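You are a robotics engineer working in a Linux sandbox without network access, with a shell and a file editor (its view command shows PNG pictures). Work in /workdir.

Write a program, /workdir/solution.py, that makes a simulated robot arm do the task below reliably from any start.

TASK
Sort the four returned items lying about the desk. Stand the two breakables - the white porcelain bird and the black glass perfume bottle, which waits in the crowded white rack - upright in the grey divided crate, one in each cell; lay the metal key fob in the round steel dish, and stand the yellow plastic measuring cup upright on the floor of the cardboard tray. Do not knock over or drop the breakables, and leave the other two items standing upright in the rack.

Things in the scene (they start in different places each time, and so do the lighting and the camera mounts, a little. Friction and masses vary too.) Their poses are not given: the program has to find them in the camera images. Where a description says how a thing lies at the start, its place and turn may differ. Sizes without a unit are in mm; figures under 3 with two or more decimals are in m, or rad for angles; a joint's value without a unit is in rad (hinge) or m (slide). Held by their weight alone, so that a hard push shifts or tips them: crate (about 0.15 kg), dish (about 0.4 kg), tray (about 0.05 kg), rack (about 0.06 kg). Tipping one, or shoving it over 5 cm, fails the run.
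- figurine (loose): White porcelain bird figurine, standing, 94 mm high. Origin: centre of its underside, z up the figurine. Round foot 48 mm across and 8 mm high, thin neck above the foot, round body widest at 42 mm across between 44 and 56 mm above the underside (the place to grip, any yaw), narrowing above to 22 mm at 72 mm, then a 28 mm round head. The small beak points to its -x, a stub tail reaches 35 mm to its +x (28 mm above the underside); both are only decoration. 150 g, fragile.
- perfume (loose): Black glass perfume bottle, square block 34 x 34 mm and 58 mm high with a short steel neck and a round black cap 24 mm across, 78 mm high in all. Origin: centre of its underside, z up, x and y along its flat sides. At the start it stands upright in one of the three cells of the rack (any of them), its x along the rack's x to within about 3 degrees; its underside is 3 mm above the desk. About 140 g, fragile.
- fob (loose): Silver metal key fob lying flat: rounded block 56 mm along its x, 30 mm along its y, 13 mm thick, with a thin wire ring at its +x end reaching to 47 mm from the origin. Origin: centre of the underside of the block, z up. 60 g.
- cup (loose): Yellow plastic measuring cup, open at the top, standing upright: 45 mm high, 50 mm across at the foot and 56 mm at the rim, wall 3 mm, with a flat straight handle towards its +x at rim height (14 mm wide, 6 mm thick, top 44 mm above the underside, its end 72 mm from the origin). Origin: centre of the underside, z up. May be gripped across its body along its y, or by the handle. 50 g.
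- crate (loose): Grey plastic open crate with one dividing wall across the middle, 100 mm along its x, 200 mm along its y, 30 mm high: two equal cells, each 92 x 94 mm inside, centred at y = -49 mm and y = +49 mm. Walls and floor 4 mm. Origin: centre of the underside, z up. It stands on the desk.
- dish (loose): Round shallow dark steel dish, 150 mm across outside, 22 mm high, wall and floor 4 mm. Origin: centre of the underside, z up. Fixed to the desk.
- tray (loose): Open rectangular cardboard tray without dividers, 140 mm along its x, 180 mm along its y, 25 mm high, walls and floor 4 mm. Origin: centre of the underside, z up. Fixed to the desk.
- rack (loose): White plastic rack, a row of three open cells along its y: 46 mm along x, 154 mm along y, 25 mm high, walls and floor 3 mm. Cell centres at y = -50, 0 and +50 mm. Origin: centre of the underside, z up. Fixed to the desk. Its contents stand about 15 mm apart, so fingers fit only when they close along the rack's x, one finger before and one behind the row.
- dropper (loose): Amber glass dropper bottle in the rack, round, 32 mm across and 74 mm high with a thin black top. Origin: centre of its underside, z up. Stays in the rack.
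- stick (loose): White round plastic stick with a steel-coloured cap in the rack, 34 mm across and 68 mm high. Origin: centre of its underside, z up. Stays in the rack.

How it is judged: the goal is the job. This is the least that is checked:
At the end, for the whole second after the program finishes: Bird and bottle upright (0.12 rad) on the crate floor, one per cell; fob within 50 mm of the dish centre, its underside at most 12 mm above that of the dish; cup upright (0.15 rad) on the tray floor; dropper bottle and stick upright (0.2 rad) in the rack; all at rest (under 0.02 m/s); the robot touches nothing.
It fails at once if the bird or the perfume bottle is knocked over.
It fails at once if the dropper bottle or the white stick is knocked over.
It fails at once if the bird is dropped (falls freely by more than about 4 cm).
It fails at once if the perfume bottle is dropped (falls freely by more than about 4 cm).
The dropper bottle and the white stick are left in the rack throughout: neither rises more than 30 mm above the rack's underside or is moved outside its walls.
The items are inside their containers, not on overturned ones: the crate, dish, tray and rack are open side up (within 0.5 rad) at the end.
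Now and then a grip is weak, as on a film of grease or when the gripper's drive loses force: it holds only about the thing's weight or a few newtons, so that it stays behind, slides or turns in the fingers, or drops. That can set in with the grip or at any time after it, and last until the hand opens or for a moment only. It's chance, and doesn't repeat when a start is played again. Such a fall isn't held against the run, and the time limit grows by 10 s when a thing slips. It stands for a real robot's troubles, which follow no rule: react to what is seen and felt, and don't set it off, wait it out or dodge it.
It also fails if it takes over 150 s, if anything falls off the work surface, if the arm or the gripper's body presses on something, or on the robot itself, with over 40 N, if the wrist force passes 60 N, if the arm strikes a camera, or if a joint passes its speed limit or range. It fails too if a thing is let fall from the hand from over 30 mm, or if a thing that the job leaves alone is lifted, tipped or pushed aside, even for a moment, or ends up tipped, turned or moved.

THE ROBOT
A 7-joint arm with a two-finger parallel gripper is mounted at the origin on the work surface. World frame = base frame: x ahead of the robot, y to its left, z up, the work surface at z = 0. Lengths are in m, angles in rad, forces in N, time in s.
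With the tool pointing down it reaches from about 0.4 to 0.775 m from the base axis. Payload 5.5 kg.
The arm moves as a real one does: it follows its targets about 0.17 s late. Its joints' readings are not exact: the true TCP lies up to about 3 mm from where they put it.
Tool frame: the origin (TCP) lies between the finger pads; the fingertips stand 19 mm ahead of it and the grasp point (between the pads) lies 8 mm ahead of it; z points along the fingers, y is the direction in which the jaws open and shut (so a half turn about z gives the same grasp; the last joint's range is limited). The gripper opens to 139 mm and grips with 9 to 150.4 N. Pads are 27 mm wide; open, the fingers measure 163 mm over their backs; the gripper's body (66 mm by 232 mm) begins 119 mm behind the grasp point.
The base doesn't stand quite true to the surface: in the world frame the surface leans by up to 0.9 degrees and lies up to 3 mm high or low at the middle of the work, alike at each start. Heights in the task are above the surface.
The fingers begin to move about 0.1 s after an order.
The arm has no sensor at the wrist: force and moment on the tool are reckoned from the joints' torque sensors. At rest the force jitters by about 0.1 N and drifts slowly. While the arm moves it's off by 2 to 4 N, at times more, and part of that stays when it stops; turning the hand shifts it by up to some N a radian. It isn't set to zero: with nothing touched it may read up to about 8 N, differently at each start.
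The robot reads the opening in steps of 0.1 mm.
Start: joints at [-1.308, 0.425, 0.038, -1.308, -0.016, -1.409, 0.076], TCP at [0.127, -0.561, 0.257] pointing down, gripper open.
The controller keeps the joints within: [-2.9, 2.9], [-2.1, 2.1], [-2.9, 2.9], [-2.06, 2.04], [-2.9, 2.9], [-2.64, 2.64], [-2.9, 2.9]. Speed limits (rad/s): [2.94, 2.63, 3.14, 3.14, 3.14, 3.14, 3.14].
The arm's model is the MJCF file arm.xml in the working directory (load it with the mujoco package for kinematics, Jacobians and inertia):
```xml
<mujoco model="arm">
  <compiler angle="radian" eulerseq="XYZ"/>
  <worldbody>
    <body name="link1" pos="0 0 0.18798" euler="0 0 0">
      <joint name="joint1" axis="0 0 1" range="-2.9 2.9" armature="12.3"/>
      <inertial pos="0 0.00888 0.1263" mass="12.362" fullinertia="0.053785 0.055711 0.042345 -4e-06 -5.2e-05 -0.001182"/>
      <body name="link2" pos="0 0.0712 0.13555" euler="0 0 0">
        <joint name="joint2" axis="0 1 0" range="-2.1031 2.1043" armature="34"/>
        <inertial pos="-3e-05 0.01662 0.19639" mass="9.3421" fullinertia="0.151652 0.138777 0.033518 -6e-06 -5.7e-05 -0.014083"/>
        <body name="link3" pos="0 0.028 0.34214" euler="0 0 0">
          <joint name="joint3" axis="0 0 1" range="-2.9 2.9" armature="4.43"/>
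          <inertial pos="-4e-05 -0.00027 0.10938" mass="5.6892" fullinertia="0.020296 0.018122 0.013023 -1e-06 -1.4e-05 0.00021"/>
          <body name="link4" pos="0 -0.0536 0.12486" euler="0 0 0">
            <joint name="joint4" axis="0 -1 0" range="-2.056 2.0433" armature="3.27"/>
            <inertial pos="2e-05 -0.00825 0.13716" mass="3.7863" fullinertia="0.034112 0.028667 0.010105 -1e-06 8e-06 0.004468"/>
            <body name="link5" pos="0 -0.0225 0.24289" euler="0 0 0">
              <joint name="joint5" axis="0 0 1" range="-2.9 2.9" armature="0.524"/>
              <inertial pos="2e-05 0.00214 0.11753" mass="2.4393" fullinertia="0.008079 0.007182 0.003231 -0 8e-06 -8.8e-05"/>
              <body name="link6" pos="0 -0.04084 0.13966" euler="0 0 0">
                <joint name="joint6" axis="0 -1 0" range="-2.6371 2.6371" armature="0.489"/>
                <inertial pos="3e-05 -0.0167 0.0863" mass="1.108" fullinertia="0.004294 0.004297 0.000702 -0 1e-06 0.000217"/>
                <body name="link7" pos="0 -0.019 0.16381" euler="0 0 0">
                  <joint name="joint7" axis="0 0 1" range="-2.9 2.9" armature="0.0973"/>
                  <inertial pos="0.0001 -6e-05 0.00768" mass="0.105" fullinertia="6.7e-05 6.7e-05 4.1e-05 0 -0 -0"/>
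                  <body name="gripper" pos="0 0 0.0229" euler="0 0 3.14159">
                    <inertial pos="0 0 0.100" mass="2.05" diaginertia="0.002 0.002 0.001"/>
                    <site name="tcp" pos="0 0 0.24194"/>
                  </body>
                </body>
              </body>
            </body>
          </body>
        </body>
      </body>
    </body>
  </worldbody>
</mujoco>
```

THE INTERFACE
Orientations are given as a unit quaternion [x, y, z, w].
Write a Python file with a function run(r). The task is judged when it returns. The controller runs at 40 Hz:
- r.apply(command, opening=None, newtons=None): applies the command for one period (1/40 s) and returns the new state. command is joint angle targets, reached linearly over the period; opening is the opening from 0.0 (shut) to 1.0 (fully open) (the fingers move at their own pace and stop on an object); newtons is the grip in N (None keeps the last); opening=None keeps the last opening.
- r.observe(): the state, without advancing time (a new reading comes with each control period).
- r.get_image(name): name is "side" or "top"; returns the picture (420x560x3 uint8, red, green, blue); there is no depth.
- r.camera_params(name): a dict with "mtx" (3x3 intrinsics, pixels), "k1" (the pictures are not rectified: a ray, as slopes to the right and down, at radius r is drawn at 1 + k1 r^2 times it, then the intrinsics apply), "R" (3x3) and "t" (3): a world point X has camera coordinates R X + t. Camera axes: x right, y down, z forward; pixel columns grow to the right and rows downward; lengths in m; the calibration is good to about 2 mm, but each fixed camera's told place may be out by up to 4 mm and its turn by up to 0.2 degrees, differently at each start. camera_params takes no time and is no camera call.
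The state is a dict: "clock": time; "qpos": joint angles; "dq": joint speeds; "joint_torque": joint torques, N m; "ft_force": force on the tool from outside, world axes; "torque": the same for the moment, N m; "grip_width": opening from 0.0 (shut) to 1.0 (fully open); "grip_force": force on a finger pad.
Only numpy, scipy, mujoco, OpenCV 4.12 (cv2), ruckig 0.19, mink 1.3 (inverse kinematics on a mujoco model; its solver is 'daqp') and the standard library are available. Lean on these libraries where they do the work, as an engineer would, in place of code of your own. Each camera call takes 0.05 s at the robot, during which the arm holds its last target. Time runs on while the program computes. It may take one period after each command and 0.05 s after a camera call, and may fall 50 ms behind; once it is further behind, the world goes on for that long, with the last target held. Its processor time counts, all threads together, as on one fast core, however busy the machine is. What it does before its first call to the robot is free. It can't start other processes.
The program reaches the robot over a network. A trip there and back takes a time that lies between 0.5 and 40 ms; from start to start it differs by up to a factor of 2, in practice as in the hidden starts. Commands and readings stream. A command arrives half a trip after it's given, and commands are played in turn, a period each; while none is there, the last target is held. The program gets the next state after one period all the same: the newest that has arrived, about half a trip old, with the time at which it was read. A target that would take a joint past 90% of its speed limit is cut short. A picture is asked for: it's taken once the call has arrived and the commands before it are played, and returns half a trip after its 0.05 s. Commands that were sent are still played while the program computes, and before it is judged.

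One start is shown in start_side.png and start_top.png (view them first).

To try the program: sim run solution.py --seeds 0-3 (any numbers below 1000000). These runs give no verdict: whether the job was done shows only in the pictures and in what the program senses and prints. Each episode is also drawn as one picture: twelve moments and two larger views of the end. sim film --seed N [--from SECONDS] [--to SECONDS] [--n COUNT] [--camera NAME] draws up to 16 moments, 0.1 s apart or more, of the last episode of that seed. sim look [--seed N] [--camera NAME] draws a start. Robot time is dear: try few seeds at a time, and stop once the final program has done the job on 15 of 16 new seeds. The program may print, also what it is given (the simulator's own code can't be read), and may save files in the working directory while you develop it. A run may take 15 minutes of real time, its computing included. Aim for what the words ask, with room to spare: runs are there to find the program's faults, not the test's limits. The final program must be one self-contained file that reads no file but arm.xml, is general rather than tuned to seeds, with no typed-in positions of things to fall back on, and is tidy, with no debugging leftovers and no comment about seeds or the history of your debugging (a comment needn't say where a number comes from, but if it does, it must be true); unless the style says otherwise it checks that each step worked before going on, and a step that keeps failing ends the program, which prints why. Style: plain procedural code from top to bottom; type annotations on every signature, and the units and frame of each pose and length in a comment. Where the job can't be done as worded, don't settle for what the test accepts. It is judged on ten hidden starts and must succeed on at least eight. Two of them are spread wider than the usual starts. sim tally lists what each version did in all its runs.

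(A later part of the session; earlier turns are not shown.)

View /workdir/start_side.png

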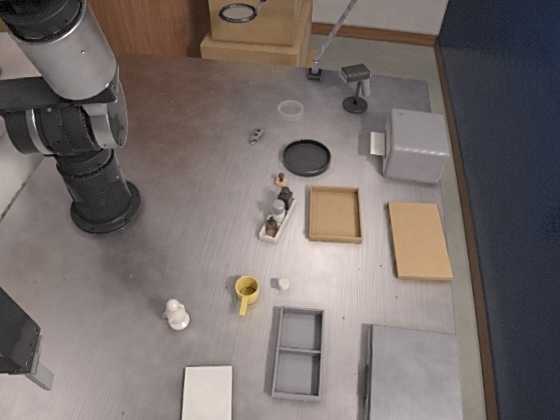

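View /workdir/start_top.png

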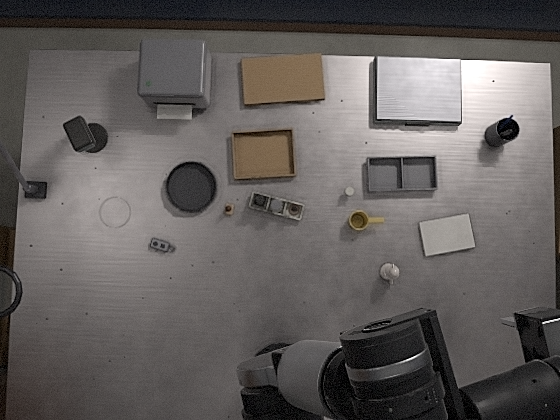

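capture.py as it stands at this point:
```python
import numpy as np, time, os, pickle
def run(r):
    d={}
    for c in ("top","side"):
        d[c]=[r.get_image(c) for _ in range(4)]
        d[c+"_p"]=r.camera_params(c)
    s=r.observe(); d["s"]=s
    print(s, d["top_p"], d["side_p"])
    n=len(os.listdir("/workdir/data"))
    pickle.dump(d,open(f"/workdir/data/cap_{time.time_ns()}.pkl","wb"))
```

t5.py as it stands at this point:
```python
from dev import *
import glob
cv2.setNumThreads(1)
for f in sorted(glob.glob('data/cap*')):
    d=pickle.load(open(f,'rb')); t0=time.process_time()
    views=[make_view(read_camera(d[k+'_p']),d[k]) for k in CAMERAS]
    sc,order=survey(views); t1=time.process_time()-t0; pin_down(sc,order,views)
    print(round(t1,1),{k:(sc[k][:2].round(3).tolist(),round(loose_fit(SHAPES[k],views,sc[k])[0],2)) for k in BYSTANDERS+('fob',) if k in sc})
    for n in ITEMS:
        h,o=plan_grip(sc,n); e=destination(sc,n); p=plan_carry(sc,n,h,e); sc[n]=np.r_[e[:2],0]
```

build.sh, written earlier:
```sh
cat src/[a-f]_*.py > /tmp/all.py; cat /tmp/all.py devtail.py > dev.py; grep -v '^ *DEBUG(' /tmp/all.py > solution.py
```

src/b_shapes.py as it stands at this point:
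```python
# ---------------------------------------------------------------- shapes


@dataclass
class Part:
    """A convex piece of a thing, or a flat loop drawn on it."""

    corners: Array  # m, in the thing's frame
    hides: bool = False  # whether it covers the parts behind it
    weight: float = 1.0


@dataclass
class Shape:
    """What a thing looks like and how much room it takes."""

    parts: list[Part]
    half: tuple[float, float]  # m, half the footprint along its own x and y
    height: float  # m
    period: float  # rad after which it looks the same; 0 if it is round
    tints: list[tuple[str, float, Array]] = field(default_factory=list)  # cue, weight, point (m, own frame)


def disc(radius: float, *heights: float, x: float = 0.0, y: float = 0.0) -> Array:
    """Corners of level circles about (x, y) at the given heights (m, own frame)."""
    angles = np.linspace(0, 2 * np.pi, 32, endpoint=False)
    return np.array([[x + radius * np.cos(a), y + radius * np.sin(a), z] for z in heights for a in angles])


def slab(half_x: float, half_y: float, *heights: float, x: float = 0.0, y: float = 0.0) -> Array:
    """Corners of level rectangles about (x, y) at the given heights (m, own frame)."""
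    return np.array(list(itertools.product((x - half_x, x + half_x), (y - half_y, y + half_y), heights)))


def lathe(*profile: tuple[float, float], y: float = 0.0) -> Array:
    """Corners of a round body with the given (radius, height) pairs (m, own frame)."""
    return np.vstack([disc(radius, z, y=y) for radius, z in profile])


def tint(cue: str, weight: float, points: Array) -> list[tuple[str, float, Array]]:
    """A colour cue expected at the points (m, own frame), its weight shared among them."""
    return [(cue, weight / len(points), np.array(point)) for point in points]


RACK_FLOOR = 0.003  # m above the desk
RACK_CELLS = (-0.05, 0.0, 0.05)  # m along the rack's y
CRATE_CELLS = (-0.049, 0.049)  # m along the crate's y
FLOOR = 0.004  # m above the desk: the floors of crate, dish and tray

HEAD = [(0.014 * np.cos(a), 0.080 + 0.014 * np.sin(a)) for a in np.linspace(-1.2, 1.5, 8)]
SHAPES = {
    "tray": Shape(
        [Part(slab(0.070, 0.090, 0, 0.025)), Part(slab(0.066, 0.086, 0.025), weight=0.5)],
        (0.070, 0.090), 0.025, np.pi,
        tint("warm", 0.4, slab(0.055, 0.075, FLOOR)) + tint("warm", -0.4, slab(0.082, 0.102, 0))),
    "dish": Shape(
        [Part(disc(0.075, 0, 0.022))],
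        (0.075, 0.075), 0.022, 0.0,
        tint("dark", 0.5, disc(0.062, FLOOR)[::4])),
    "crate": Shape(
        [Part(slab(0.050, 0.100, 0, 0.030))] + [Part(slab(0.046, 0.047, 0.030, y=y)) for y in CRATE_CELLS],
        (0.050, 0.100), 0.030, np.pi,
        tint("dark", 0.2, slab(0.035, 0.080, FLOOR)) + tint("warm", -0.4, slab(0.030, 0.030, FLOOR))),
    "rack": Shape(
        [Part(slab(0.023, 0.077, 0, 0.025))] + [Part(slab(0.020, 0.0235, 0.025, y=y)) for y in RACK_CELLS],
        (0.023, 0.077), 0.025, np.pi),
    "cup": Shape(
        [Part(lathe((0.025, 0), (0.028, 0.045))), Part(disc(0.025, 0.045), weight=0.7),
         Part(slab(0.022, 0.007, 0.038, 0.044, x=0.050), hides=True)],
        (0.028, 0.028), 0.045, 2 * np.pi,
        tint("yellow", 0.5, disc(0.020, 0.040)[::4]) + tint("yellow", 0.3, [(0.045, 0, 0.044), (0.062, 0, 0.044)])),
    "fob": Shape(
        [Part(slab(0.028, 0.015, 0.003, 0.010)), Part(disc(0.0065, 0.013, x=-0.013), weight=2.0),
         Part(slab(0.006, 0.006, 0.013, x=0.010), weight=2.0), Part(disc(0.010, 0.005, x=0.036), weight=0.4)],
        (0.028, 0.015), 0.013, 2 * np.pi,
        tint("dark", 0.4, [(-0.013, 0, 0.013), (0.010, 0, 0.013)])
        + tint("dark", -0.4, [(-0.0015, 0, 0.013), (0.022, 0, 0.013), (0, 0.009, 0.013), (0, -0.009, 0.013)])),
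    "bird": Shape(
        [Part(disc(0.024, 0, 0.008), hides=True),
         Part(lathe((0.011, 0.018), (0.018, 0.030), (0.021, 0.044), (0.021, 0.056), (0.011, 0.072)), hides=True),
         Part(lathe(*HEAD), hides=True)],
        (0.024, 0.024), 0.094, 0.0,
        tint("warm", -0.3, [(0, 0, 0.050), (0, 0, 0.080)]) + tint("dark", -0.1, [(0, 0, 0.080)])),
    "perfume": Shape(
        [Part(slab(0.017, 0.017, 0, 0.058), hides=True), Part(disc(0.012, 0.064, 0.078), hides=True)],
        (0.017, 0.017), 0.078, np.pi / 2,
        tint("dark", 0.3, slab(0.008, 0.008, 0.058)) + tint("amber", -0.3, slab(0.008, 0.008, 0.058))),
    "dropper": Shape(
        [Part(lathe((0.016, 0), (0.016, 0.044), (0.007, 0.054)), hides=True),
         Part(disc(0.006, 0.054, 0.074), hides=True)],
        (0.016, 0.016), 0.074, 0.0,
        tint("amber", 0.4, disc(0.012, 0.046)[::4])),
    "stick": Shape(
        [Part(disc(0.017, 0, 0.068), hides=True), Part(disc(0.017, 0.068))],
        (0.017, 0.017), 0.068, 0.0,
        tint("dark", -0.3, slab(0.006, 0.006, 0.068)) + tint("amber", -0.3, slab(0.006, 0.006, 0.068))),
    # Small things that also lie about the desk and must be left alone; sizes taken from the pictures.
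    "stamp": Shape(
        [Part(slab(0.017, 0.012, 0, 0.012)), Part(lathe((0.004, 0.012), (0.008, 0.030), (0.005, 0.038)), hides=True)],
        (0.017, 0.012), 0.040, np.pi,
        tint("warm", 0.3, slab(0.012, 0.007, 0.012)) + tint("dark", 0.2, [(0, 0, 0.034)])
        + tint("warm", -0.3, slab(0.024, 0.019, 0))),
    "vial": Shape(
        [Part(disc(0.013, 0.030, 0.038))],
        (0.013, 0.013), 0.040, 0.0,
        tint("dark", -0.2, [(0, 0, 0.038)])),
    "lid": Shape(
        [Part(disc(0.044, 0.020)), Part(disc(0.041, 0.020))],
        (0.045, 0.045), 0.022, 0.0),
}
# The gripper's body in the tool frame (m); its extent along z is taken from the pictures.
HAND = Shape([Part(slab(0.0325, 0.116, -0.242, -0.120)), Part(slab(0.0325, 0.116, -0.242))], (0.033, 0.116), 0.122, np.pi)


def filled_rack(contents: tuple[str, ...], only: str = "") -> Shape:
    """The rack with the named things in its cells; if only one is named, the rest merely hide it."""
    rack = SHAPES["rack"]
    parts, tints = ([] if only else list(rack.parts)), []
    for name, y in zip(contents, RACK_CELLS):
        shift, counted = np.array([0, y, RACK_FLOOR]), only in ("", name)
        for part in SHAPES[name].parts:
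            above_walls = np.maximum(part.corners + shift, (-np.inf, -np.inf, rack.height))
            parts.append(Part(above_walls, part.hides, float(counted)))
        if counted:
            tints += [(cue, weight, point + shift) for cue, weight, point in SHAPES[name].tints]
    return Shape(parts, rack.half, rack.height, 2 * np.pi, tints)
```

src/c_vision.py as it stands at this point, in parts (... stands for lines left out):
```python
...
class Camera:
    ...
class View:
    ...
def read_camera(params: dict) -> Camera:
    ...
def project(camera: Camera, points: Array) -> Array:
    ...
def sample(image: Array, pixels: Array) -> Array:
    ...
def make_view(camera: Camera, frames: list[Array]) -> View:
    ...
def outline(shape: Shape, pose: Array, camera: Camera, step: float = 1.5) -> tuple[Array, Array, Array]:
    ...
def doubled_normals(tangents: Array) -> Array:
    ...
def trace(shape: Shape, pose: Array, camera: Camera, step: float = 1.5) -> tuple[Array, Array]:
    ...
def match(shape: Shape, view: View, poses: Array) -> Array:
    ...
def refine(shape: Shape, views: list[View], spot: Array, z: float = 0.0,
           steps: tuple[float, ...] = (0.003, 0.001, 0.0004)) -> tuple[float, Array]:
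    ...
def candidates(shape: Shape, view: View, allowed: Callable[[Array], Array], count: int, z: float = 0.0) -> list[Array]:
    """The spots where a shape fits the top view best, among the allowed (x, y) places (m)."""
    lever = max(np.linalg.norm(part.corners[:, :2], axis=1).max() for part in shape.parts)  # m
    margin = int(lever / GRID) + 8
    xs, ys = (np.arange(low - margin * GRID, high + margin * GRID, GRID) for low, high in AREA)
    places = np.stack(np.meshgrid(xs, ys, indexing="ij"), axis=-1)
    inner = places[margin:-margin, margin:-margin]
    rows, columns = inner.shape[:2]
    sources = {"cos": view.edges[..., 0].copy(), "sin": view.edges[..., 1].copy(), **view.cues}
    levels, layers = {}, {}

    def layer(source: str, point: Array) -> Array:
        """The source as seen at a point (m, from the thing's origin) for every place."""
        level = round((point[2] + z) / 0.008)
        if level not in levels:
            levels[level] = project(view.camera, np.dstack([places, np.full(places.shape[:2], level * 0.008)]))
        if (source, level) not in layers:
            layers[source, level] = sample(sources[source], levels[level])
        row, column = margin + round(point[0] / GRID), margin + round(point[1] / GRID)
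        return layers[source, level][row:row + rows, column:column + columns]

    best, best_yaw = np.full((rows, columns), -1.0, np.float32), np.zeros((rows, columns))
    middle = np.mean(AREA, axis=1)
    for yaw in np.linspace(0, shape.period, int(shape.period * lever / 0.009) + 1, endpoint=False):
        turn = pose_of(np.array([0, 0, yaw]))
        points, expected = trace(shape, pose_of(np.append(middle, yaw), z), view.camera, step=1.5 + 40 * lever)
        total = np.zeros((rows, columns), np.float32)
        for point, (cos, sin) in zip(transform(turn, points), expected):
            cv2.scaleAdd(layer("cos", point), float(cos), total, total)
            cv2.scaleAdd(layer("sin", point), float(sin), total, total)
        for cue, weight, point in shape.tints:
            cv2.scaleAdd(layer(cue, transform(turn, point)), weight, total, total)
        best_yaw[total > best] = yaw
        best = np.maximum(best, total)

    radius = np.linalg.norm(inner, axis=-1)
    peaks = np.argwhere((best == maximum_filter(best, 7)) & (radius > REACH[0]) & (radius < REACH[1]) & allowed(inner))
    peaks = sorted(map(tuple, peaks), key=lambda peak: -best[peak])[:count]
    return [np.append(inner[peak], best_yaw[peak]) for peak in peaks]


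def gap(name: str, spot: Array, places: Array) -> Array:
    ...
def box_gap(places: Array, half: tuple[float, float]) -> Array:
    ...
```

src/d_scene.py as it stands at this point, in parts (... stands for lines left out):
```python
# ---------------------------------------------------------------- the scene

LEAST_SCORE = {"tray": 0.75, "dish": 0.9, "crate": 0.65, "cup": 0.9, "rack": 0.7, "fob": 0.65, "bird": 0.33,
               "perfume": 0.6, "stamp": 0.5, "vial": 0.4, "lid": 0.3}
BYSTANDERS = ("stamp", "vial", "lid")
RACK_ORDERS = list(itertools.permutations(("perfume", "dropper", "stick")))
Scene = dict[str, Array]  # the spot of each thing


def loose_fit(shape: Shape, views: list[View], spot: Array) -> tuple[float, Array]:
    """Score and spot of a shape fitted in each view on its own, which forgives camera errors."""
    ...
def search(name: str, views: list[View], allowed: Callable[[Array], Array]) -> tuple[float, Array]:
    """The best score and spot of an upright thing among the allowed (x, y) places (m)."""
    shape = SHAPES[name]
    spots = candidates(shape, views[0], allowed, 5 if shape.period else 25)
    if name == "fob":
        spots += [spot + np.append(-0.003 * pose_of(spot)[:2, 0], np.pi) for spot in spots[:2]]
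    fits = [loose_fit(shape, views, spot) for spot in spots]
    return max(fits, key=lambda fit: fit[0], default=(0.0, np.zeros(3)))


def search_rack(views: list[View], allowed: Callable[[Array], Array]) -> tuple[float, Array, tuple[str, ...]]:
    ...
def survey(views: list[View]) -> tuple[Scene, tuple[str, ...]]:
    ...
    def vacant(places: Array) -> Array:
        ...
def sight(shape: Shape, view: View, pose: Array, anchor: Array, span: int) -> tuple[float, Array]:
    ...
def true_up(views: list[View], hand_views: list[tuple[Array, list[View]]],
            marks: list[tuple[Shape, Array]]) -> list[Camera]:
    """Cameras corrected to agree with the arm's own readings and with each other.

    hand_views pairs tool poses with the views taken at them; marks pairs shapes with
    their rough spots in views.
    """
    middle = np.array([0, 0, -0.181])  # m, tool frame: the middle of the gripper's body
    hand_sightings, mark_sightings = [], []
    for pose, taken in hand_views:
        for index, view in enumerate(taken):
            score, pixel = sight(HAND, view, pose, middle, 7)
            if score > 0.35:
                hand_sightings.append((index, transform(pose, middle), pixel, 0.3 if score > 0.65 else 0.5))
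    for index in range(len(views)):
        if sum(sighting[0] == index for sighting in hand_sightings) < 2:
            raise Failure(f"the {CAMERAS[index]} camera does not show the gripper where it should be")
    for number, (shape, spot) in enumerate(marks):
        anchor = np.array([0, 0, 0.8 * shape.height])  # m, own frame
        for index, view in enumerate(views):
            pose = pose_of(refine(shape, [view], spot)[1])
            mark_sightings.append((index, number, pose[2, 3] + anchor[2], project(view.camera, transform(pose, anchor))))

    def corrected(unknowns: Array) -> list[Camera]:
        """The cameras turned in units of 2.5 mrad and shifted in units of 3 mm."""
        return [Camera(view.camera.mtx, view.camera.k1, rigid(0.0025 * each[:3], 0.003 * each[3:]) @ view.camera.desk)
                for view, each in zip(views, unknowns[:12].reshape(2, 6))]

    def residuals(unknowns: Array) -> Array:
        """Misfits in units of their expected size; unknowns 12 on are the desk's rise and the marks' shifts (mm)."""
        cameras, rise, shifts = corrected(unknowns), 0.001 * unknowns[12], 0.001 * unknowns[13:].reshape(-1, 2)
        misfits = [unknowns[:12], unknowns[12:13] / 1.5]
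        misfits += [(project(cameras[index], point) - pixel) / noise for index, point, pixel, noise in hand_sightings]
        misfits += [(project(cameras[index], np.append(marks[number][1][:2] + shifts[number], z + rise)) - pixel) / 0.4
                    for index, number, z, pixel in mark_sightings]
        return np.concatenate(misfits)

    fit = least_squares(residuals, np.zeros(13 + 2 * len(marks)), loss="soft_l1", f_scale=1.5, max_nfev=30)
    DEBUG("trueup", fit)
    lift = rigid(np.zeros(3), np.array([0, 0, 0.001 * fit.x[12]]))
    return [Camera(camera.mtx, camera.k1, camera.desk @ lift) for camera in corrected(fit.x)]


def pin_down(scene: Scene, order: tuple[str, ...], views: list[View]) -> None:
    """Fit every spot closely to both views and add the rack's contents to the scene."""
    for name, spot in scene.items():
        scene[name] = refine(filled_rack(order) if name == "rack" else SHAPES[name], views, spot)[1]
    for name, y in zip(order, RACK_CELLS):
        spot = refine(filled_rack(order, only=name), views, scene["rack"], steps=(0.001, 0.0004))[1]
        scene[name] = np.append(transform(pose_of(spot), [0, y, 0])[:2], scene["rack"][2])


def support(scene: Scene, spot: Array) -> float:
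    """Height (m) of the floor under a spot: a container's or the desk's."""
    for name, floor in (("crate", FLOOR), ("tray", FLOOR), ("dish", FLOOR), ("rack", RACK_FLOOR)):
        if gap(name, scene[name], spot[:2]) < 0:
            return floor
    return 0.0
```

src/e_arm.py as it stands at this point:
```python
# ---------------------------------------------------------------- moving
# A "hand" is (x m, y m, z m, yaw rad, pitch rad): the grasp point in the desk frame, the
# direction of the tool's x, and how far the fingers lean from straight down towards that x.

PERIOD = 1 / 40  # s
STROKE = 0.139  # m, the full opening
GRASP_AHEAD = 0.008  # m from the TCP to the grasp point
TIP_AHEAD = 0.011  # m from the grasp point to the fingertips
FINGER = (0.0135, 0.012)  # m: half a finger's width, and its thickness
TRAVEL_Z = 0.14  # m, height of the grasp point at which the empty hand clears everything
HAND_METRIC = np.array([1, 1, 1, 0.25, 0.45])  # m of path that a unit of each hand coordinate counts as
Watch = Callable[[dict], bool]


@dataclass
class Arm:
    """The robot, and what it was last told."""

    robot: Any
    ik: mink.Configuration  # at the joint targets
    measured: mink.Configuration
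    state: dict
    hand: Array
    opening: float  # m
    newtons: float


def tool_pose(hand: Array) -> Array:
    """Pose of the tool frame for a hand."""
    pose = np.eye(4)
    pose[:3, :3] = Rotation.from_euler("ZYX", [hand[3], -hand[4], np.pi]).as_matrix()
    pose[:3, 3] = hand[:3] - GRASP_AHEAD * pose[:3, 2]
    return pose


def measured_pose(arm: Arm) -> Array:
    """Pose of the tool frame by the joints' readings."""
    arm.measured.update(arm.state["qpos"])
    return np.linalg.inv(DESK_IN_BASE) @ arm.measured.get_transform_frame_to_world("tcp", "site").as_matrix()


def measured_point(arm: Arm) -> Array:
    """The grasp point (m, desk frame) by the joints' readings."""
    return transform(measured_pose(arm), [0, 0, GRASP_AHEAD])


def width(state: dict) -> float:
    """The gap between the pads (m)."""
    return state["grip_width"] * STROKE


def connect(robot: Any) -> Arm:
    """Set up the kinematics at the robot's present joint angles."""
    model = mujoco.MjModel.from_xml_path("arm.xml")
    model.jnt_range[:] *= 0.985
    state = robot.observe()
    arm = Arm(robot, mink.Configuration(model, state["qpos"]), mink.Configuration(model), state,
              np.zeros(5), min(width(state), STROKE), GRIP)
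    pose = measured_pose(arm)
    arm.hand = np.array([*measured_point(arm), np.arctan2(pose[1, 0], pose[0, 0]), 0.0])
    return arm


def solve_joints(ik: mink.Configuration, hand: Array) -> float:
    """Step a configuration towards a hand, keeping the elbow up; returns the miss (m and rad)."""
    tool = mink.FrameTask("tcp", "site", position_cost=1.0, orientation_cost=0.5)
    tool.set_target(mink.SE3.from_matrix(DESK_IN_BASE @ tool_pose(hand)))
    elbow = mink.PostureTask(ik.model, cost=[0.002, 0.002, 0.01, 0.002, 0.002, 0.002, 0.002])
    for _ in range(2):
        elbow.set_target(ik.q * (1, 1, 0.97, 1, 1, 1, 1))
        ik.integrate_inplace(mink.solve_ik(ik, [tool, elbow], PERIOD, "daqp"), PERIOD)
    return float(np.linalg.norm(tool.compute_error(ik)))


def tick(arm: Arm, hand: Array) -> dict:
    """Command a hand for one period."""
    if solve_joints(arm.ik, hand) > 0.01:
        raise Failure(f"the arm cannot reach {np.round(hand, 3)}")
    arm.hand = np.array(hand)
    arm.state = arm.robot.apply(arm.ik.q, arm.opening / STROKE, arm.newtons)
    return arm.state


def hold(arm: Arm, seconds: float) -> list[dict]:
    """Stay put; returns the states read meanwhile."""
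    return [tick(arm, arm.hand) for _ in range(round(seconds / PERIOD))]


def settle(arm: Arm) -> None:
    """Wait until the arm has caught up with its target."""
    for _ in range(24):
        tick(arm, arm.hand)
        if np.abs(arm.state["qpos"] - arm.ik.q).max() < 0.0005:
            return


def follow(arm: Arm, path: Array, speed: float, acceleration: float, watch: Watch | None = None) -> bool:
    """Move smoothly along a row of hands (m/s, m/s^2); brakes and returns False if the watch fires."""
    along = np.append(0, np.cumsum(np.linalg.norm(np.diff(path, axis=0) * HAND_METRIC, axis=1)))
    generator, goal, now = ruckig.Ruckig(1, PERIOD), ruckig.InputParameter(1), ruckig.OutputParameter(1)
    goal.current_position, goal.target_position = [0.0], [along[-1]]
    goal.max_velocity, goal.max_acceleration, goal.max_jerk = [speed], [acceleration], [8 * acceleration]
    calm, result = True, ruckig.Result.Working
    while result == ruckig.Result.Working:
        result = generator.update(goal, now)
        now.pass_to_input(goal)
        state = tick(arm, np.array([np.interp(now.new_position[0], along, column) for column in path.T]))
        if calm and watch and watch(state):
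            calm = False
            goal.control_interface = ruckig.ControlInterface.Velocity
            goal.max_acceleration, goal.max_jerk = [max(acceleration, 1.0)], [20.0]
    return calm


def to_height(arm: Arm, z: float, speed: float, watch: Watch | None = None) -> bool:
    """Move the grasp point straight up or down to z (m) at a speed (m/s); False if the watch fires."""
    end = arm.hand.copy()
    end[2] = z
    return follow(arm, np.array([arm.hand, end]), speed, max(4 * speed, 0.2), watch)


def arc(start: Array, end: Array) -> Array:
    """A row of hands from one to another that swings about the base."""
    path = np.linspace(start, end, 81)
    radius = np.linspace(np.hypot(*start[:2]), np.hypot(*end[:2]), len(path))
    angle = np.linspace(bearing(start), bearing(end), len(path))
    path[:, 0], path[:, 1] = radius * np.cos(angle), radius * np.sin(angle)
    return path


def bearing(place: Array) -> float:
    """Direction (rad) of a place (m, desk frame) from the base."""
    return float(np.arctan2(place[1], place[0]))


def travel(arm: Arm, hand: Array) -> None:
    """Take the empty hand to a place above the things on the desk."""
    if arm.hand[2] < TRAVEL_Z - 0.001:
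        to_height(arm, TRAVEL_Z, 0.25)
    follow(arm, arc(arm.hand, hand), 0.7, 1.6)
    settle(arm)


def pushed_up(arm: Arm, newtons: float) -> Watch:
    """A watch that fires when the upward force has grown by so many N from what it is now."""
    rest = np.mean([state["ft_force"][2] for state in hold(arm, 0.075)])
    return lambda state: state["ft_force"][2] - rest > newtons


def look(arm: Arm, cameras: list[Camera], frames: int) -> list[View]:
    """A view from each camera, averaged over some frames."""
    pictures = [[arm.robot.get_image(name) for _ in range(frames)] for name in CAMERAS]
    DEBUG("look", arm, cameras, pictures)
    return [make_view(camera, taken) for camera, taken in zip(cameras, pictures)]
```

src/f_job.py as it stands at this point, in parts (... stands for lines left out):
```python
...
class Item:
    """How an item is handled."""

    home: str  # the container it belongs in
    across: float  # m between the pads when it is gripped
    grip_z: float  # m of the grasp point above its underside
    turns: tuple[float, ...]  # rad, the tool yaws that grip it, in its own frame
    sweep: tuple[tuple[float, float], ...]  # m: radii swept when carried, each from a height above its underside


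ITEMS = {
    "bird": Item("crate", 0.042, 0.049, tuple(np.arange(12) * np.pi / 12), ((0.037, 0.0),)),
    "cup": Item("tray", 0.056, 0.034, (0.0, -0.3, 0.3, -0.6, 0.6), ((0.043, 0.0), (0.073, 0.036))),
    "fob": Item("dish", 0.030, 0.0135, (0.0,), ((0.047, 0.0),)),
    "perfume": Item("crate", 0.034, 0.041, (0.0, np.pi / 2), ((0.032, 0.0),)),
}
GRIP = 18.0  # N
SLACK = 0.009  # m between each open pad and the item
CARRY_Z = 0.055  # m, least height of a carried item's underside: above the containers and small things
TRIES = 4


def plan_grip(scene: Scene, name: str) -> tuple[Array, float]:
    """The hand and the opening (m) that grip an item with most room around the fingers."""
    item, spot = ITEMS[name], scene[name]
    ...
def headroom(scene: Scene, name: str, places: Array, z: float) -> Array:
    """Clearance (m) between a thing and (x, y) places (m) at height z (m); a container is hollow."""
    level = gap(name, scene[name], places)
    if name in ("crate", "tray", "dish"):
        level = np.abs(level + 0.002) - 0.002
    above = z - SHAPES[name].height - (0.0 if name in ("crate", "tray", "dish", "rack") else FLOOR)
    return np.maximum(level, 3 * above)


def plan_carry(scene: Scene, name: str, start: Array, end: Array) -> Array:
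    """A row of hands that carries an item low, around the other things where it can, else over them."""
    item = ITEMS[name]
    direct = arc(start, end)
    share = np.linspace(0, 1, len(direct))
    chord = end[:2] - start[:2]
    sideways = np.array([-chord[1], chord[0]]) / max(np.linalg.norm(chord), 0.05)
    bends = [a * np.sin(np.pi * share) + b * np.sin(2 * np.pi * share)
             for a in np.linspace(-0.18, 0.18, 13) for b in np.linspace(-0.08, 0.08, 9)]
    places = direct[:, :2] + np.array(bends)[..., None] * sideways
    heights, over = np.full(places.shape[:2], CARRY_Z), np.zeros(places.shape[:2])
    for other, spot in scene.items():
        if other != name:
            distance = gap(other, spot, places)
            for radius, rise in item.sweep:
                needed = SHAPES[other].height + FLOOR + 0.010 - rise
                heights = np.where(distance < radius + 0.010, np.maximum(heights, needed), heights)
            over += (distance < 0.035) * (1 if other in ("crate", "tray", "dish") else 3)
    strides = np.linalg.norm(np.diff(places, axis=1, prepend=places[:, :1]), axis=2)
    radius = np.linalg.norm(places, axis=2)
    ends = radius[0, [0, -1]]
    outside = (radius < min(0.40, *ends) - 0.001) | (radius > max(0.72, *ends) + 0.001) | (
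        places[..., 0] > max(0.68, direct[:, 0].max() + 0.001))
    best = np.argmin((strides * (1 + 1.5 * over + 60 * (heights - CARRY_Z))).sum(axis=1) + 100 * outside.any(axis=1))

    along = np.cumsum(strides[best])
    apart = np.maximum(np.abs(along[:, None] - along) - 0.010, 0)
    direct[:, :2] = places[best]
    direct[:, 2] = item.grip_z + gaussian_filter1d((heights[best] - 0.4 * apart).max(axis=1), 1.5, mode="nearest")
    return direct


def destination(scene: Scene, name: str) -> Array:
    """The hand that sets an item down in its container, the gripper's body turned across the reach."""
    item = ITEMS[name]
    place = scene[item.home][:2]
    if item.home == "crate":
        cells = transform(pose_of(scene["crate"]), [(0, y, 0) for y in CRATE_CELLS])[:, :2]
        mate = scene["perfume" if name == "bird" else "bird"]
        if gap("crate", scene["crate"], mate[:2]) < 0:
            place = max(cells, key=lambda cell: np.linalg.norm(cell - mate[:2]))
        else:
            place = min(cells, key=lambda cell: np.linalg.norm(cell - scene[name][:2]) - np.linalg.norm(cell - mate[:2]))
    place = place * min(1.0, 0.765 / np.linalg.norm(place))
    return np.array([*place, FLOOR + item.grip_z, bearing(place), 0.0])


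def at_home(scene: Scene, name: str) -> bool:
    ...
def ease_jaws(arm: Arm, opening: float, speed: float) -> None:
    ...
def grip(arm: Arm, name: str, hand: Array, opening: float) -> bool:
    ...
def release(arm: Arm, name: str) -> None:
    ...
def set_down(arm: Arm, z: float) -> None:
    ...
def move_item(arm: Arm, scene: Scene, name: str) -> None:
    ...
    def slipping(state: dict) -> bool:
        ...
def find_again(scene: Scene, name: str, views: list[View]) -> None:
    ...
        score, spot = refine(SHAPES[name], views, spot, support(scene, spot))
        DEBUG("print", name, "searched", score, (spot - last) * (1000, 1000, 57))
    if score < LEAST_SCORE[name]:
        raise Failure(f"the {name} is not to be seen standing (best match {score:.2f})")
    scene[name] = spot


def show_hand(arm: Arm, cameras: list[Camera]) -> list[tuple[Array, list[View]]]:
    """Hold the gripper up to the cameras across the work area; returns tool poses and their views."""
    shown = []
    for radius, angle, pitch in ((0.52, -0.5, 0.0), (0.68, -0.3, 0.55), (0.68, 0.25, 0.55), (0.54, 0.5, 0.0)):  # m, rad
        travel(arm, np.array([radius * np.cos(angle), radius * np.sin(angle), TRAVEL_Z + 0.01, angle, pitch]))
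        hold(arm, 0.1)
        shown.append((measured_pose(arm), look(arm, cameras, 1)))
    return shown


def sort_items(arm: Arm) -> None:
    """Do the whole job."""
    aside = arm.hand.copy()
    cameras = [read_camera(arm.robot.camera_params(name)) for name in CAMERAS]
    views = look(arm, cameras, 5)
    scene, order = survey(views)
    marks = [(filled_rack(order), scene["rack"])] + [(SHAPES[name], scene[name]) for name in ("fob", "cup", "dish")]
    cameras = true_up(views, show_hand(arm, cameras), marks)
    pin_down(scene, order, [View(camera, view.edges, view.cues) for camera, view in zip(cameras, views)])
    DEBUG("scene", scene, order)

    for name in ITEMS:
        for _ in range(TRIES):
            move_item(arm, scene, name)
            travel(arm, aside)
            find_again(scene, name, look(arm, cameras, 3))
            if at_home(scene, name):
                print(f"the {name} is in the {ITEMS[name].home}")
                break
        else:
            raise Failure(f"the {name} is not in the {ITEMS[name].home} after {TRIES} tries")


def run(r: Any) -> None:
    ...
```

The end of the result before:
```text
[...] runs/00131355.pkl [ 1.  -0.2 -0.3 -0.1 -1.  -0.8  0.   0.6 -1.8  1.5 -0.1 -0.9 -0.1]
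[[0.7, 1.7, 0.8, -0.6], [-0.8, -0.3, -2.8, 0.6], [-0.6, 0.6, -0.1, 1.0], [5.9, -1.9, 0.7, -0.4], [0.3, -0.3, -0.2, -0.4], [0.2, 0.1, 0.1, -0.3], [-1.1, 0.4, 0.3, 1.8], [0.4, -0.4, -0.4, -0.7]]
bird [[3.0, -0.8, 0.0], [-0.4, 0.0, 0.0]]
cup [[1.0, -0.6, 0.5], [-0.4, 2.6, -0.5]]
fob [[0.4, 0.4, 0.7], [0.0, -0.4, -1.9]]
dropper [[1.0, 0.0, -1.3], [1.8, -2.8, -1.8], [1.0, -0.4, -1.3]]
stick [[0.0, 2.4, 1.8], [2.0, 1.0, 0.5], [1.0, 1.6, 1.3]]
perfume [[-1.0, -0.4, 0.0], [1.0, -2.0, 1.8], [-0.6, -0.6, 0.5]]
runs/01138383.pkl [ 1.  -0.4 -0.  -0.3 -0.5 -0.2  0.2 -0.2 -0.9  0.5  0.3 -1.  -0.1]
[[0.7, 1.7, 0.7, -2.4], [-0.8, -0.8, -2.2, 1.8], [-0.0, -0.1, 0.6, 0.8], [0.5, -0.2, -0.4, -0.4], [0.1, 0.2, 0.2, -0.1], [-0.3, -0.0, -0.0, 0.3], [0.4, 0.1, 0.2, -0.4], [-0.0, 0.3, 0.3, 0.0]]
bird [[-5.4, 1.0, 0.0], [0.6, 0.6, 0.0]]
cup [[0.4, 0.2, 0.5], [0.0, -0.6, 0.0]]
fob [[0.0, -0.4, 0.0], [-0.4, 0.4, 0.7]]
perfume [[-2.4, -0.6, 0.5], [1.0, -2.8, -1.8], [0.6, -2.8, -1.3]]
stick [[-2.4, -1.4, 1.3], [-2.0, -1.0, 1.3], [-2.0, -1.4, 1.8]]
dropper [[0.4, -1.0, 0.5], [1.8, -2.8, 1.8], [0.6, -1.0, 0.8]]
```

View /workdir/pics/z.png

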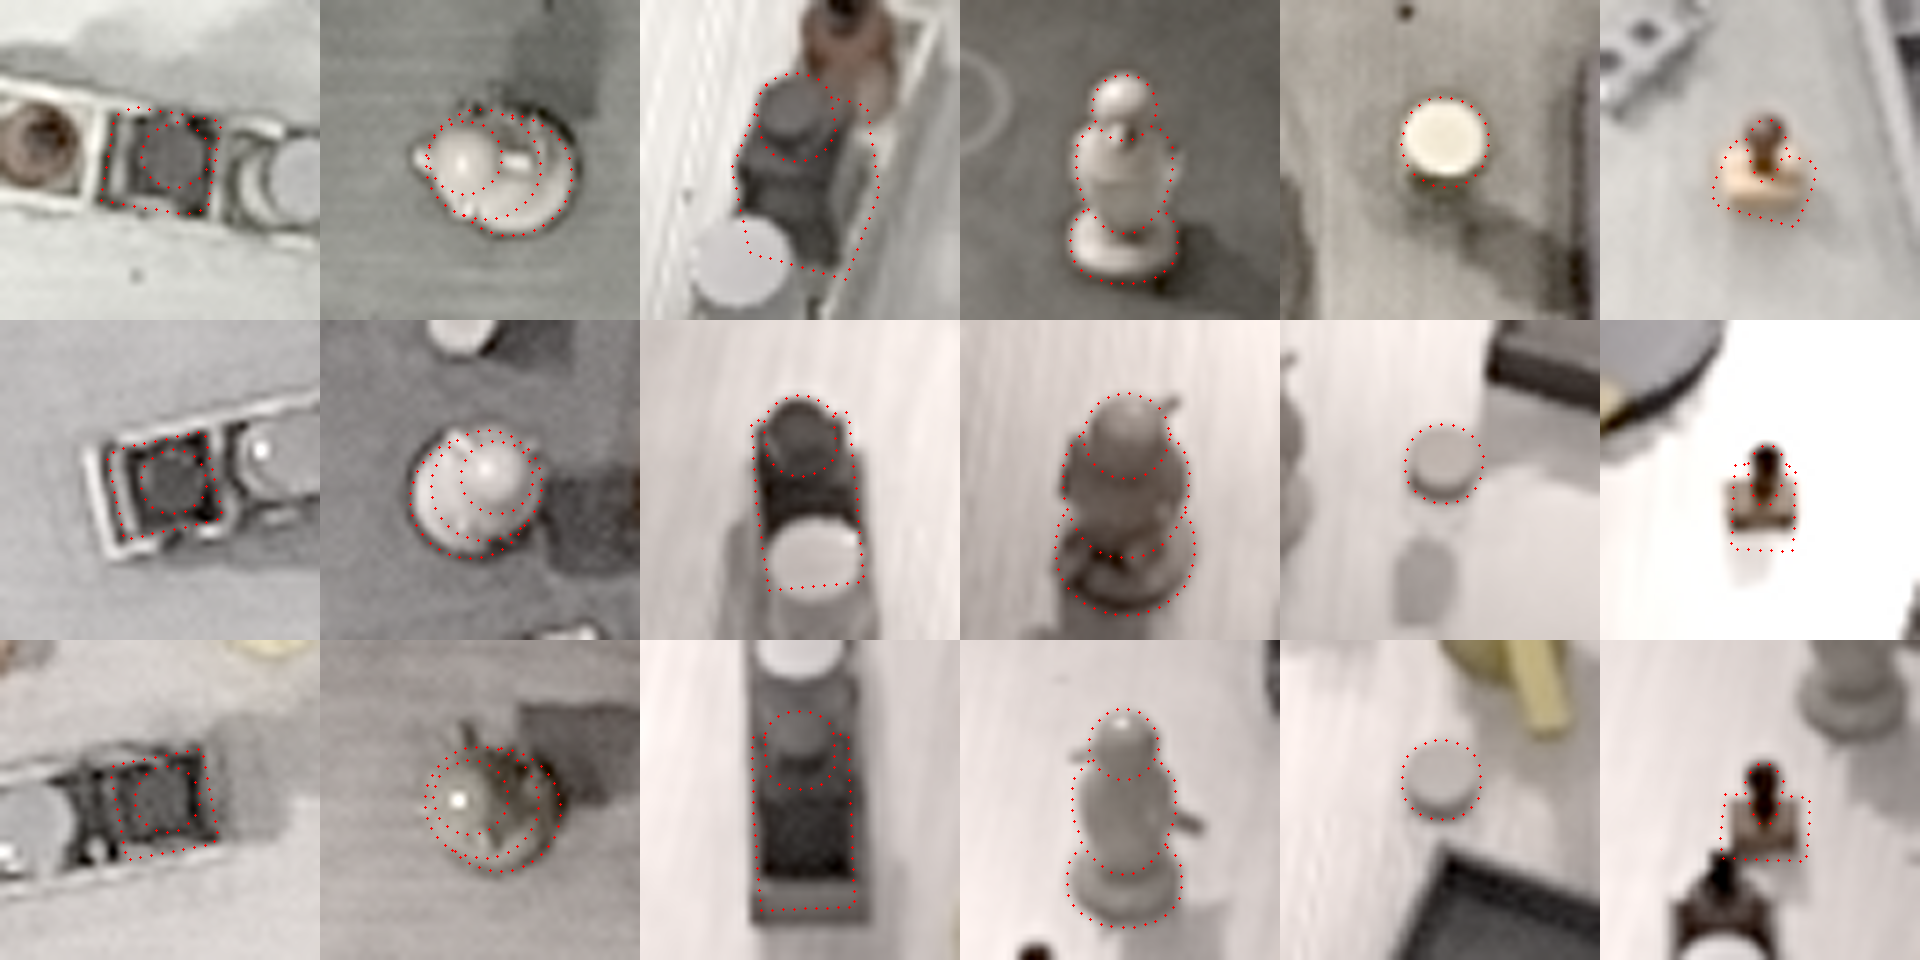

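```bash
cd /workdir; python - <<'E'
def sub(f,a,b):
    s=open(f).read(); assert s.count(a)==1,(f,a); open(f,'w').write(s.replace(a,b))
f='src/b_shapes.py'
sub(f,'''tint("dark", 0.2, slab(0.035, 0.080, FLOOR)) + tint("warm", -0.4, slab(0.030, 0.030, FLOOR))),''','''tint("dark", 0.3, slab(0.030, 0.075, FLOOR)) + tint("dark", -0.3, slab(0.030, 0.135, 0))
        + tint("warm", -0.4, slab(0.030, 0.030, FLOOR))),''')
sub(f,'''[Part(slab(0.017, 0.012, 0, 0.012)), Part(lathe((0.004, 0.012), (0.008, 0.030), (0.005, 0.038)), hides=True)],
        (0.017, 0.012)''','''[Part(slab(0.015, 0.011, 0, 0.012)), Part(lathe((0.004, 0.012), (0.007, 0.030), (0.005, 0.038)), hides=True)],
        (0.017, 0.015)''')
sub(f,'slab(0.012, 0.007, 0.012)','slab(0.011, 0.007, 0.012)')
f='src/c_vision.py'
sub(f,'fits the top view best','fits a view best')
f='src/d_scene.py'
sub(f,'''    spots = candidates(shape, views[0], allowed, 5 if shape.period else 25)
    if name == "fob":
''','''    if shape.period:
        spots = candidates(shape, views[0], allowed, 6)
    else:
        spots = [spot for view in views for spot in candidates(shape, view, allowed, 20 if name == "bird" else 8)]
    if name == "fob":  # it looks much the same end for end
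''')
sub(f,'''{"tray": 0.75, "dish": 0.9, "crate": 0.65, "cup": 0.9, "rack": 0.7, "fob": 0.65, "bird": 0.33,
               "perfume": 0.6, "stamp"''','''{"tray": 0.7, "dish": 0.8, "crate": 0.55, "cup": 0.85, "rack": 0.6, "fob": 0.6, "bird": 0.3,
               "perfume": 0.5, "dropper": 0.4, "stick": 0.3, "stamp"''')
sub(f,'''0.3 if score > 0.65 else 0.5))''','''0.3 if score > 0.7 else 1.5))''')
sub(f,'''mark_sightings.append((index, number, pose[2, 3] + anchor[2], project''','''mark_sightings.append((index, number, anchor[2], project''')
s=open(f).read(); a=s.index('def pin_down'); b=s.index('def support')
s=s[:a]+'''def fit_in_rack(scene: Scene, order: tuple[str, ...], name: str, views: list[View]) -> tuple[float, Array]:
    """Score and spot of a thing in its cell of the rack: midway between the cell's centre and its best fit."""
    score, spot = refine(filled_rack(order, only=name), views, scene["rack"], steps=(0.001, 0.0004))
    cell = [0, RACK_CELLS[order.index(name)], 0]  # m, rack frame
    place = (transform(pose_of(spot), cell) + transform(pose_of(scene["rack"]), cell)) / 2
    return score, np.append(place[:2], scene["rack"][2])


def pin_down(scene: Scene, order: tuple[str, ...], views: list[View]) -> None:
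    """Fit every spot closely to both views and add the rack's contents to the scene."""
    for name, spot in scene.items():
        scene[name] = refine(filled_rack(order) if name == "rack" else SHAPES[name], views, spot)[1]
    for name in order:
        scene[name] = fit_in_rack(scene, order, name, views)[1]


def inside(scene: Scene, container: str, place: Array) -> bool:
    """Whether an (x, y) place (m) is within a container's walls."""
    return bool(gap(container, scene[container], place[:2]) < 0)


def support(scene: Scene, place: Array) -> float:
    """Height (m) of the floor under an (x, y) place (m): a container's or the desk's."""
    if inside(scene, "rack", place):
        return RACK_FLOOR
    return FLOOR if any(inside(scene, name, place) for name in CONTAINERS) else 0.0


def find_again(scene: Scene, order: tuple[str, ...], name: str, views: list[View], loose: bool) -> None:
    """Update the spot of a thing that should stand about where the scene has it.

    If it came loose from the fingers, it is searched for all around that spot.
    """
    shape, last = SHAPES[name], scene[name]
    if name in order and gap("rack", scene["rack"], last[:2]) < -0.019:
        score, spot = fit_in_rack(scene, order, name, views)
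    else:
        score, spot = refine(shape, views, last, support(scene, last))
    DEBUG("print", name, "seen", score, (spot - last) * (1000, 1000, 57))

    def nearby(places: Array) -> Array:
        """Which (x, y) places (m) are near the last spot and not taken by something else."""
        free = [gap(other, scene[other], places) > 0.010 for other in scene if other not in (name, *CONTAINERS)]
        return np.all([np.linalg.norm(places - last[:2], axis=-1) < 0.15, *free], axis=0)

    if name in ITEMS and (loose or score < LEAST_SCORE[name]):
        rough = search(name, views, nearby)[1]
        other_score, other_spot = refine(shape, views, rough, support(scene, rough))
        DEBUG("print", name, "searched", other_score, (other_spot - last) * (1000, 1000, 57))
        if other_score > max(score, LEAST_SCORE[name]):
            score, spot = other_score, other_spot
    if score < LEAST_SCORE[name] * (1.0 if loose else 0.7):
        raise Failure(f"the {name} is not to be seen upright (best match {score:.2f})")
    scene[name] = spot


'''
s=s.replace('BYSTANDERS = (','CONTAINERS = ("crate", "tray", "dish")\nBYSTANDERS = (')
open(f,'w').write(s)

f='src/e_arm.py'
sub(f,'''    """Pose of the tool frame for a hand."""
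    pose = np.eye(4)
    pose[:3, :3] = Rotation.from_euler("ZYX", [hand[3], -hand[4], np.pi]).as_matrix()
''','''    """Pose of the tool frame for a hand.

    Close to the base the elbow cannot fold enough for the tool to point straight
    down, so there the wrist is leant outwards as far as is needed.
    """
    wrist_rise = hand[2] + WRIST_BACK - SHOULDER_Z  # m
    shortfall = np.sqrt(max(FOLDED**2 - wrist_rise**2, 0.0)) - np.hypot(*hand[:2])  # m
    lean = 0.002 * np.logaddexp(0, shortfall / 0.002) / WRIST_BACK  # rad
    outwards = Rotation.from_rotvec(lean * np.array([-np.sin(bearing(hand)), np.cos(bearing(hand)), 0]))
    pose = np.eye(4)
    pose[:3, :3] = (outwards * Rotation.from_euler("ZYX", [hand[3], -hand[4], np.pi])).as_matrix()
''')
sub(f,'TRAVEL_Z = 0.14','''WRIST_BACK = 0.437  # m from the grasp point back to joint 6
SHOULDER_Z = 0.324  # m, height of joint 2
FOLDED = 0.458  # m, least distance kept between joints 2 and 6
GRIP = 18.0  # N
TRAVEL_Z = 0.14''')
sub(f,"model.jnt_range[:] *= 0.985","model.jnt_range[:] *= 0.992")
sub(f,"    newtons: float\n","")
sub(f,", STROKE), GRIP)",", STROKE))")
sub(f,"arm.newtons)","GRIP)")

f='src/f_job.py'
s=open(f).read()
s=s.replace("GRIP = 18.0  # N\n","").replace("CARRY_Z = 0.055  # m, least height of a carried item's underside: above the containers and small things","SQUEEZE = 0.007  # m by which the jaws are told to close past the item, so that they never snap shut\nCARRY_Z = 0.065  # m, least height of a carried item's underside: above the containers and small things")
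s=s.replace('("crate", "tray", "dish")','CONTAINERS').replace('("crate", "tray", "dish", "rack")','(*CONTAINERS, "rack")')
s=s.replace('''    sweep: tuple[tuple[float, float], ...]  # m: radii swept when carried, each from a height above its underside''','''    sweep: float  # m, radius that it and the fingers take up''')
s=s.replace("((0.037, 0.0),)","0.037").replace("((0.043, 0.0), (0.073, 0.036))","0.045").replace("((0.047, 0.0),)","0.047").replace("((0.032, 0.0),)","0.032")
s=s.replace('''            for radius, rise in item.sweep:
                needed = SHAPES[other].height + FLOOR + 0.010 - rise
                heights = np.where(distance < radius + 0.010, np.maximum(heights, needed), heights)
''','''            needed = SHAPES[other].height + (0.030 if SHAPES[other].height > CARRY_Z else 0.0)
            heights = np.where(distance < item.sweep + 0.010, np.maximum(heights, needed), heights)
''')
s=s.replace("min(0.40, *ends)","min(0.41, *ends)").replace("0.765 /","0.775 /")
s=s.replace('''def destination(''','''def way_out_of_rack(scene: Scene, start: Array, end: Array) -> Array:
    """The hand that has drawn the perfume bottle sideways out of the row, bound for another hand."""
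    def cost(hand: Array) -> float:
        """The way (m) still to go, with a toll on tall things and on the inner limit of reach."""
        return float(np.linalg.norm(hand[:2] - end[:2]) + 20 * max(0.39 - np.hypot(*hand[:2]), 0)
                     + 100 * max(0.055 - gap("bird", scene["bird"], hand[:2]), 0))

    sideways = np.append(0.060 * pose_of(scene["rack"])[:2, 0], np.zeros(3))
    return min(start + sideways, start - sideways, key=cost)


def clear_ground(scene: Scene, name: str, place: Array) -> bool:
    """Whether an item could be set down on the bare desk near an (x, y) place (m) and gripped again."""
    return all(gap(other, spot, place[:2]) > ITEMS[name].sweep + 0.030 for other, spot in scene.items() if other != name)


def destination(''')
s=s.replace('''if gap("crate", scene["crate"], mate[:2]) < 0:''','''if inside(scene, "crate", mate):''')
a=s.index("def grip(");b=s.index("def show_hand")
s=s[:a]+'''def weak(state: dict) -> bool:
    """Whether the pads press with much less force than they were told to."""
    return state["grip_force"] < 0.5 * GRIP


def grip(arm: Arm, name: str, hand: Array, opening: float) -> bool:
    """Come down around an item and close on it; whether it is then held firmly."""
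    item = ITEMS[name]
    arm.opening = opening
    travel(arm, np.array([*hand[:2], TRAVEL_Z, *hand[3:]]))
    near_floor = item.grip_z - TIP_AHEAD < 0.008
    if not to_height(arm, hand[2] + 0.005 * near_floor, 0.10, pushed_up(arm, 14.0)):
        return False
    settle(arm)
    if near_floor and not to_height(arm, hand[2], 0.003, pushed_up(arm, 5.0)):
        DEBUG("print", "touched floor", measured_point(arm)[2] - hand[2])
        to_height(arm, measured_point(arm)[2] + 0.0015, 0.02)
    DEBUG("mark", name + " close")
    for _ in range(TRIES):
        ease_jaws(arm, item.across - SQUEEZE, 0.035)
        state = hold(arm, 0.35)[-1]
        DEBUG("print", name, "width", width(arm.state), arm.state["grip_force"])
        if abs(width(state) - item.across) > 0.005:
            return False
        if not weak(state):
            return True
        print(f"the grip on the {name} is weak: gripping again")
        ease_jaws(arm, opening, 0.05)
        hold(arm, 0.3)
    return False


def release(arm: Arm, opening: float) -> None:
    """Open the fingers gently to an opening (m) and rise clear."""
    ease_jaws(arm, opening, 0.05)
    hold(arm, 0.25)
    to_height(arm, max(TRAVEL_Z, arm.hand[2] + 0.03), 0.15)


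def set_down(arm: Arm, z: float, gone: Watch) -> None:
    """Lower a held item until it is felt to land, which is expected with the grasp point at z (m)."""
    bumped = pushed_up(arm, 7.0)
    if arm.hand[2] < z + 0.005 or to_height(arm, z + 0.004, 0.05, lambda state: gone(state) or bumped(state)):
        settle(arm)
        landed = pushed_up(arm, 3.0)
        to_height(arm, z - 0.003, 0.005, lambda state: gone(state) or landed(state))
    DEBUG("print", "landed", (measured_point(arm)[2] - z) * 1000, (arm.hand[2] - z) * 1000)
    to_height(arm, measured_point(arm)[2] + 0.0002, 0.05)


def move_item(arm: Arm, scene: Scene, name: str) -> bool:
    """Try once to put an item in its container; its spot in the scene becomes where it was let go.

    If the grip fails on the way, the item is set down at the first safe place.
    Returns whether it came loose from the fingers.
    """
    item = ITEMS[name]
    start, opening = plan_grip(scene, name)
    end = destination(scene, name)
    racked = inside(scene, "rack", start)
    path = plan_carry(scene, name, way_out_of_rack(scene, start, end) if racked else start, end)
    if not grip(arm, name, start, opening):
        print(f"the {name} could not be gripped")
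        release(arm, opening)
        return True
    held = width(arm.state)

    def gone(state: dict) -> bool:
        """Whether the pads have closed in on nothing; if so they are opened, clear of the item."""
        if state["grip_force"] < 1.0 and width(state) < held - 0.0015:
            arm.opening = opening
        return arm.opening == opening

    def slipping(state: dict) -> bool:
        """Whether the item is gone, shifting between the pads or weakly held."""
        return gone(state) or weak(state) or abs(width(state) - held) > 0.0025

    def should_land(state: dict) -> bool:
        """Whether to break off the carry here."""
        return gone(state) or (slipping(state) and clear_ground(scene, name, arm.hand))

    DEBUG("mark", name + " lift")
    if not to_height(arm, path[0, 2], 0.08, slipping):
        landing = start[2]
    elif (racked and not follow(arm, np.array([arm.hand, path[0]]), 0.10, 0.4, gone)
          or not follow(arm, path, 0.18, 0.4, should_land)):
        landing = item.grip_z
    else:
        landing = end[2]
    DEBUG("mark", name + " down")
    if not gone(arm.state):
        set_down(arm, landing, gone)
    loose = gone(arm.state)
    if loose:
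        print(f"the {name} slipped out of the fingers")
    scene[name] = np.array([*arm.hand[:2], scene[name][2] + arm.hand[3] - start[3]])
    DEBUG("mark", name + " release")
    release(arm, opening)
    return loose


'''+s[b:]
a=s.index("    for name in ITEMS:\n        for _ in range(TRIES)");b=s.index("def run(")
s=s[:a]+'''    for name, item in ITEMS.items():
        for _ in range(TRIES):
            loose = move_item(arm, scene, name)
            travel(arm, aside)
            views = look(arm, cameras, 3)
            for container in CONTAINERS:
                scene[container] = refine(SHAPES[container], views, scene[container], steps=(0.002, 0.0007))[1]
            find_again(scene, order, name, views, loose)
            if at_home(scene, name):
                print(f"the {name} is in the {item.home}")
                break
        else:
            raise Failure(f"the {name} is not in the {item.home} after {TRIES} tries")

    for name in (*ITEMS, "dropper", "stick"):
        find_again(scene, order, name, views, loose=False)
        if name in ITEMS and not at_home(scene, name):
            raise Failure(f"the {name} is no longer in the {ITEMS[name].home}")
    print("all four items are sorted")


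'''+s[b:]
s=s.replace("(0.68, -0.3, 0.55), (0.68, 0.25, 0.55)","(0.68, -0.4, 0.55), (0.68, 0.3, 0.55)")
open(f,'w').write(s)
E
sh build.sh; sim run capture.py --seeds 12-27 | grep -c ran
cat > t5.py <<'E'
import dev
from dev import *
import glob
cv2.setNumThreads(1); dev.DEBUG=lambda *a:0
m=mujoco.MjModel.from_xml_path("arm.xml"); m.jnt_range[:]*=.992
class Fake:
    def __init__(s): s.q=np.array([-1.308, 0.425, 0.038, -1.308, -0.016, -1.409, 0.076]); s.Q=[]
    def observe(s): return dict(qpos=s.q,grip_width=1.,ft_force=np.zeros(3))
    def apply(s,q,o,n): s.q=q; s.Q.append(q); return s.observe()
ims=[]
for f in sorted(glob.glob('data/cap*')):
    d=pickle.load(open(f,'rb')); t0=time.process_time()
    views=[make_view(read_camera(d[k+'_p']),d[k]) for k in CAMERAS]
    sc,order=survey(views); t1=time.process_time()-t0
    txt={k:round(loose_fit(filled_rack(order) if k=='rack' else SHAPES[k],views,sc[k])[0],2) for k in sc}; pin_down(sc,order,views)
    cam=views[0].camera; im=cv2.resize((255*(np.mean(d['top'],0)/255)**.7).astype(np.uint8)[...,::-1],None,fx=2,fy=2,interpolation=cv2.INTER_CUBIC)
    for k in sc:
        P=pose_of(sc[k])
        for u in project(cam,transform(P,outline(SHAPES[k],P,cam,2.5)[0])): cv2.circle(im,tuple(((u+.5)*2).astype(int)),0,(255,0,0) if k=='perfume' else (0,0,255),1)
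    fk=Fake(); arm=connect(fk); aside=arm.hand.copy(); hs=[]
    for n in ITEMS:
        h,o=plan_grip(sc,n); e=destination(sc,n); p=plan_carry(sc,n,way_out_of_rack(sc,h,e) if n=='perfume' else h,e); sc[n]=np.r_[e[:2],0]
        cv2.polylines(im,[((project(cam,np.c_[np.vstack([h,p])[:,:2],np.full(82,.03)])+.5)*2).astype(np.int32)],False,(0,160,0),1)
        travel(arm,np.r_[h[:2],TRAVEL_Z,h[3:]]); to_height(arm,h[2],.1); to_height(arm,p[0,2],.08)
        if n=='perfume': follow(arm,np.array([arm.hand,p[0]]),.1,.4)
        follow(arm,p,.18,.4); to_height(arm,e[2],.05); travel(arm,aside); hs.append((round(o*1000),round((p[:,2].max()-ITEMS[n].grip_z)*1000),round(np.hypot(*h[:2]),2)))
    Q=np.array(fk.Q); print(round(t1,1),list(txt.values()),np.array(hs).tolist(),'v',(np.abs(np.diff(Q,axis=0)).max()*40).round(2),'q',np.abs(Q).max(0)[[2,3,6]].round(2))
    ims.append(im[200:620,180:980])
for k in range(3):
    l=ims[k*10:k*10+10]; l+=[l[0]*0]*(10-len(l)); cv2.imwrite(f'pics/p{k}.png',np.vstack([np.hstack(l[i:i+2]) for i in range(0,10,2)]))
E
OMP_NUM_THREADS=1 python t5.py
```

View /workdir/pics/p1.png

View /workdir/pics/p2.png

```text
16
Traceback (most recent call last):
  File "/workdir/t5.py", line 14, in <module>
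    sc,order=survey(views); t1=time.process_time()-t0
             ~~~~~~^^^^^^^
  File "/workdir/dev.py", line 450, in survey
    score, spot = search(name, views, vacant)
                  ~~~~~~^^^^^^^^^^^^^^^^^^^^^
  File "/workdir/dev.py", line 418, in search
    spots = candidates(shape, views[0], allowed, 6)
  File "/workdir/dev.py", line 367, in candidates
    cv2.scaleAdd(layer(cue, transform(turn, point)), weight, total, total)
    ~~~~~~~~~~~~^^^^^^^^^^^^^^^^^^^^^^^^^^^^^^^^^^^^^^^^^^^^^^^^^^^^^^^^^^
cv2.error: OpenCV(4.12.0) /io/opencv/modules/core/src/matmul.dispatch.cpp:657: error: (-215:Assertion failed) src1.size == src2.size in function 'scaleAdd'
```

```text
The path /workdir/pics/p1.png does not exist. Please provide a valid path.
```

```text
The path /workdir/pics/p2.png does not exist. Please provide a valid path.
```

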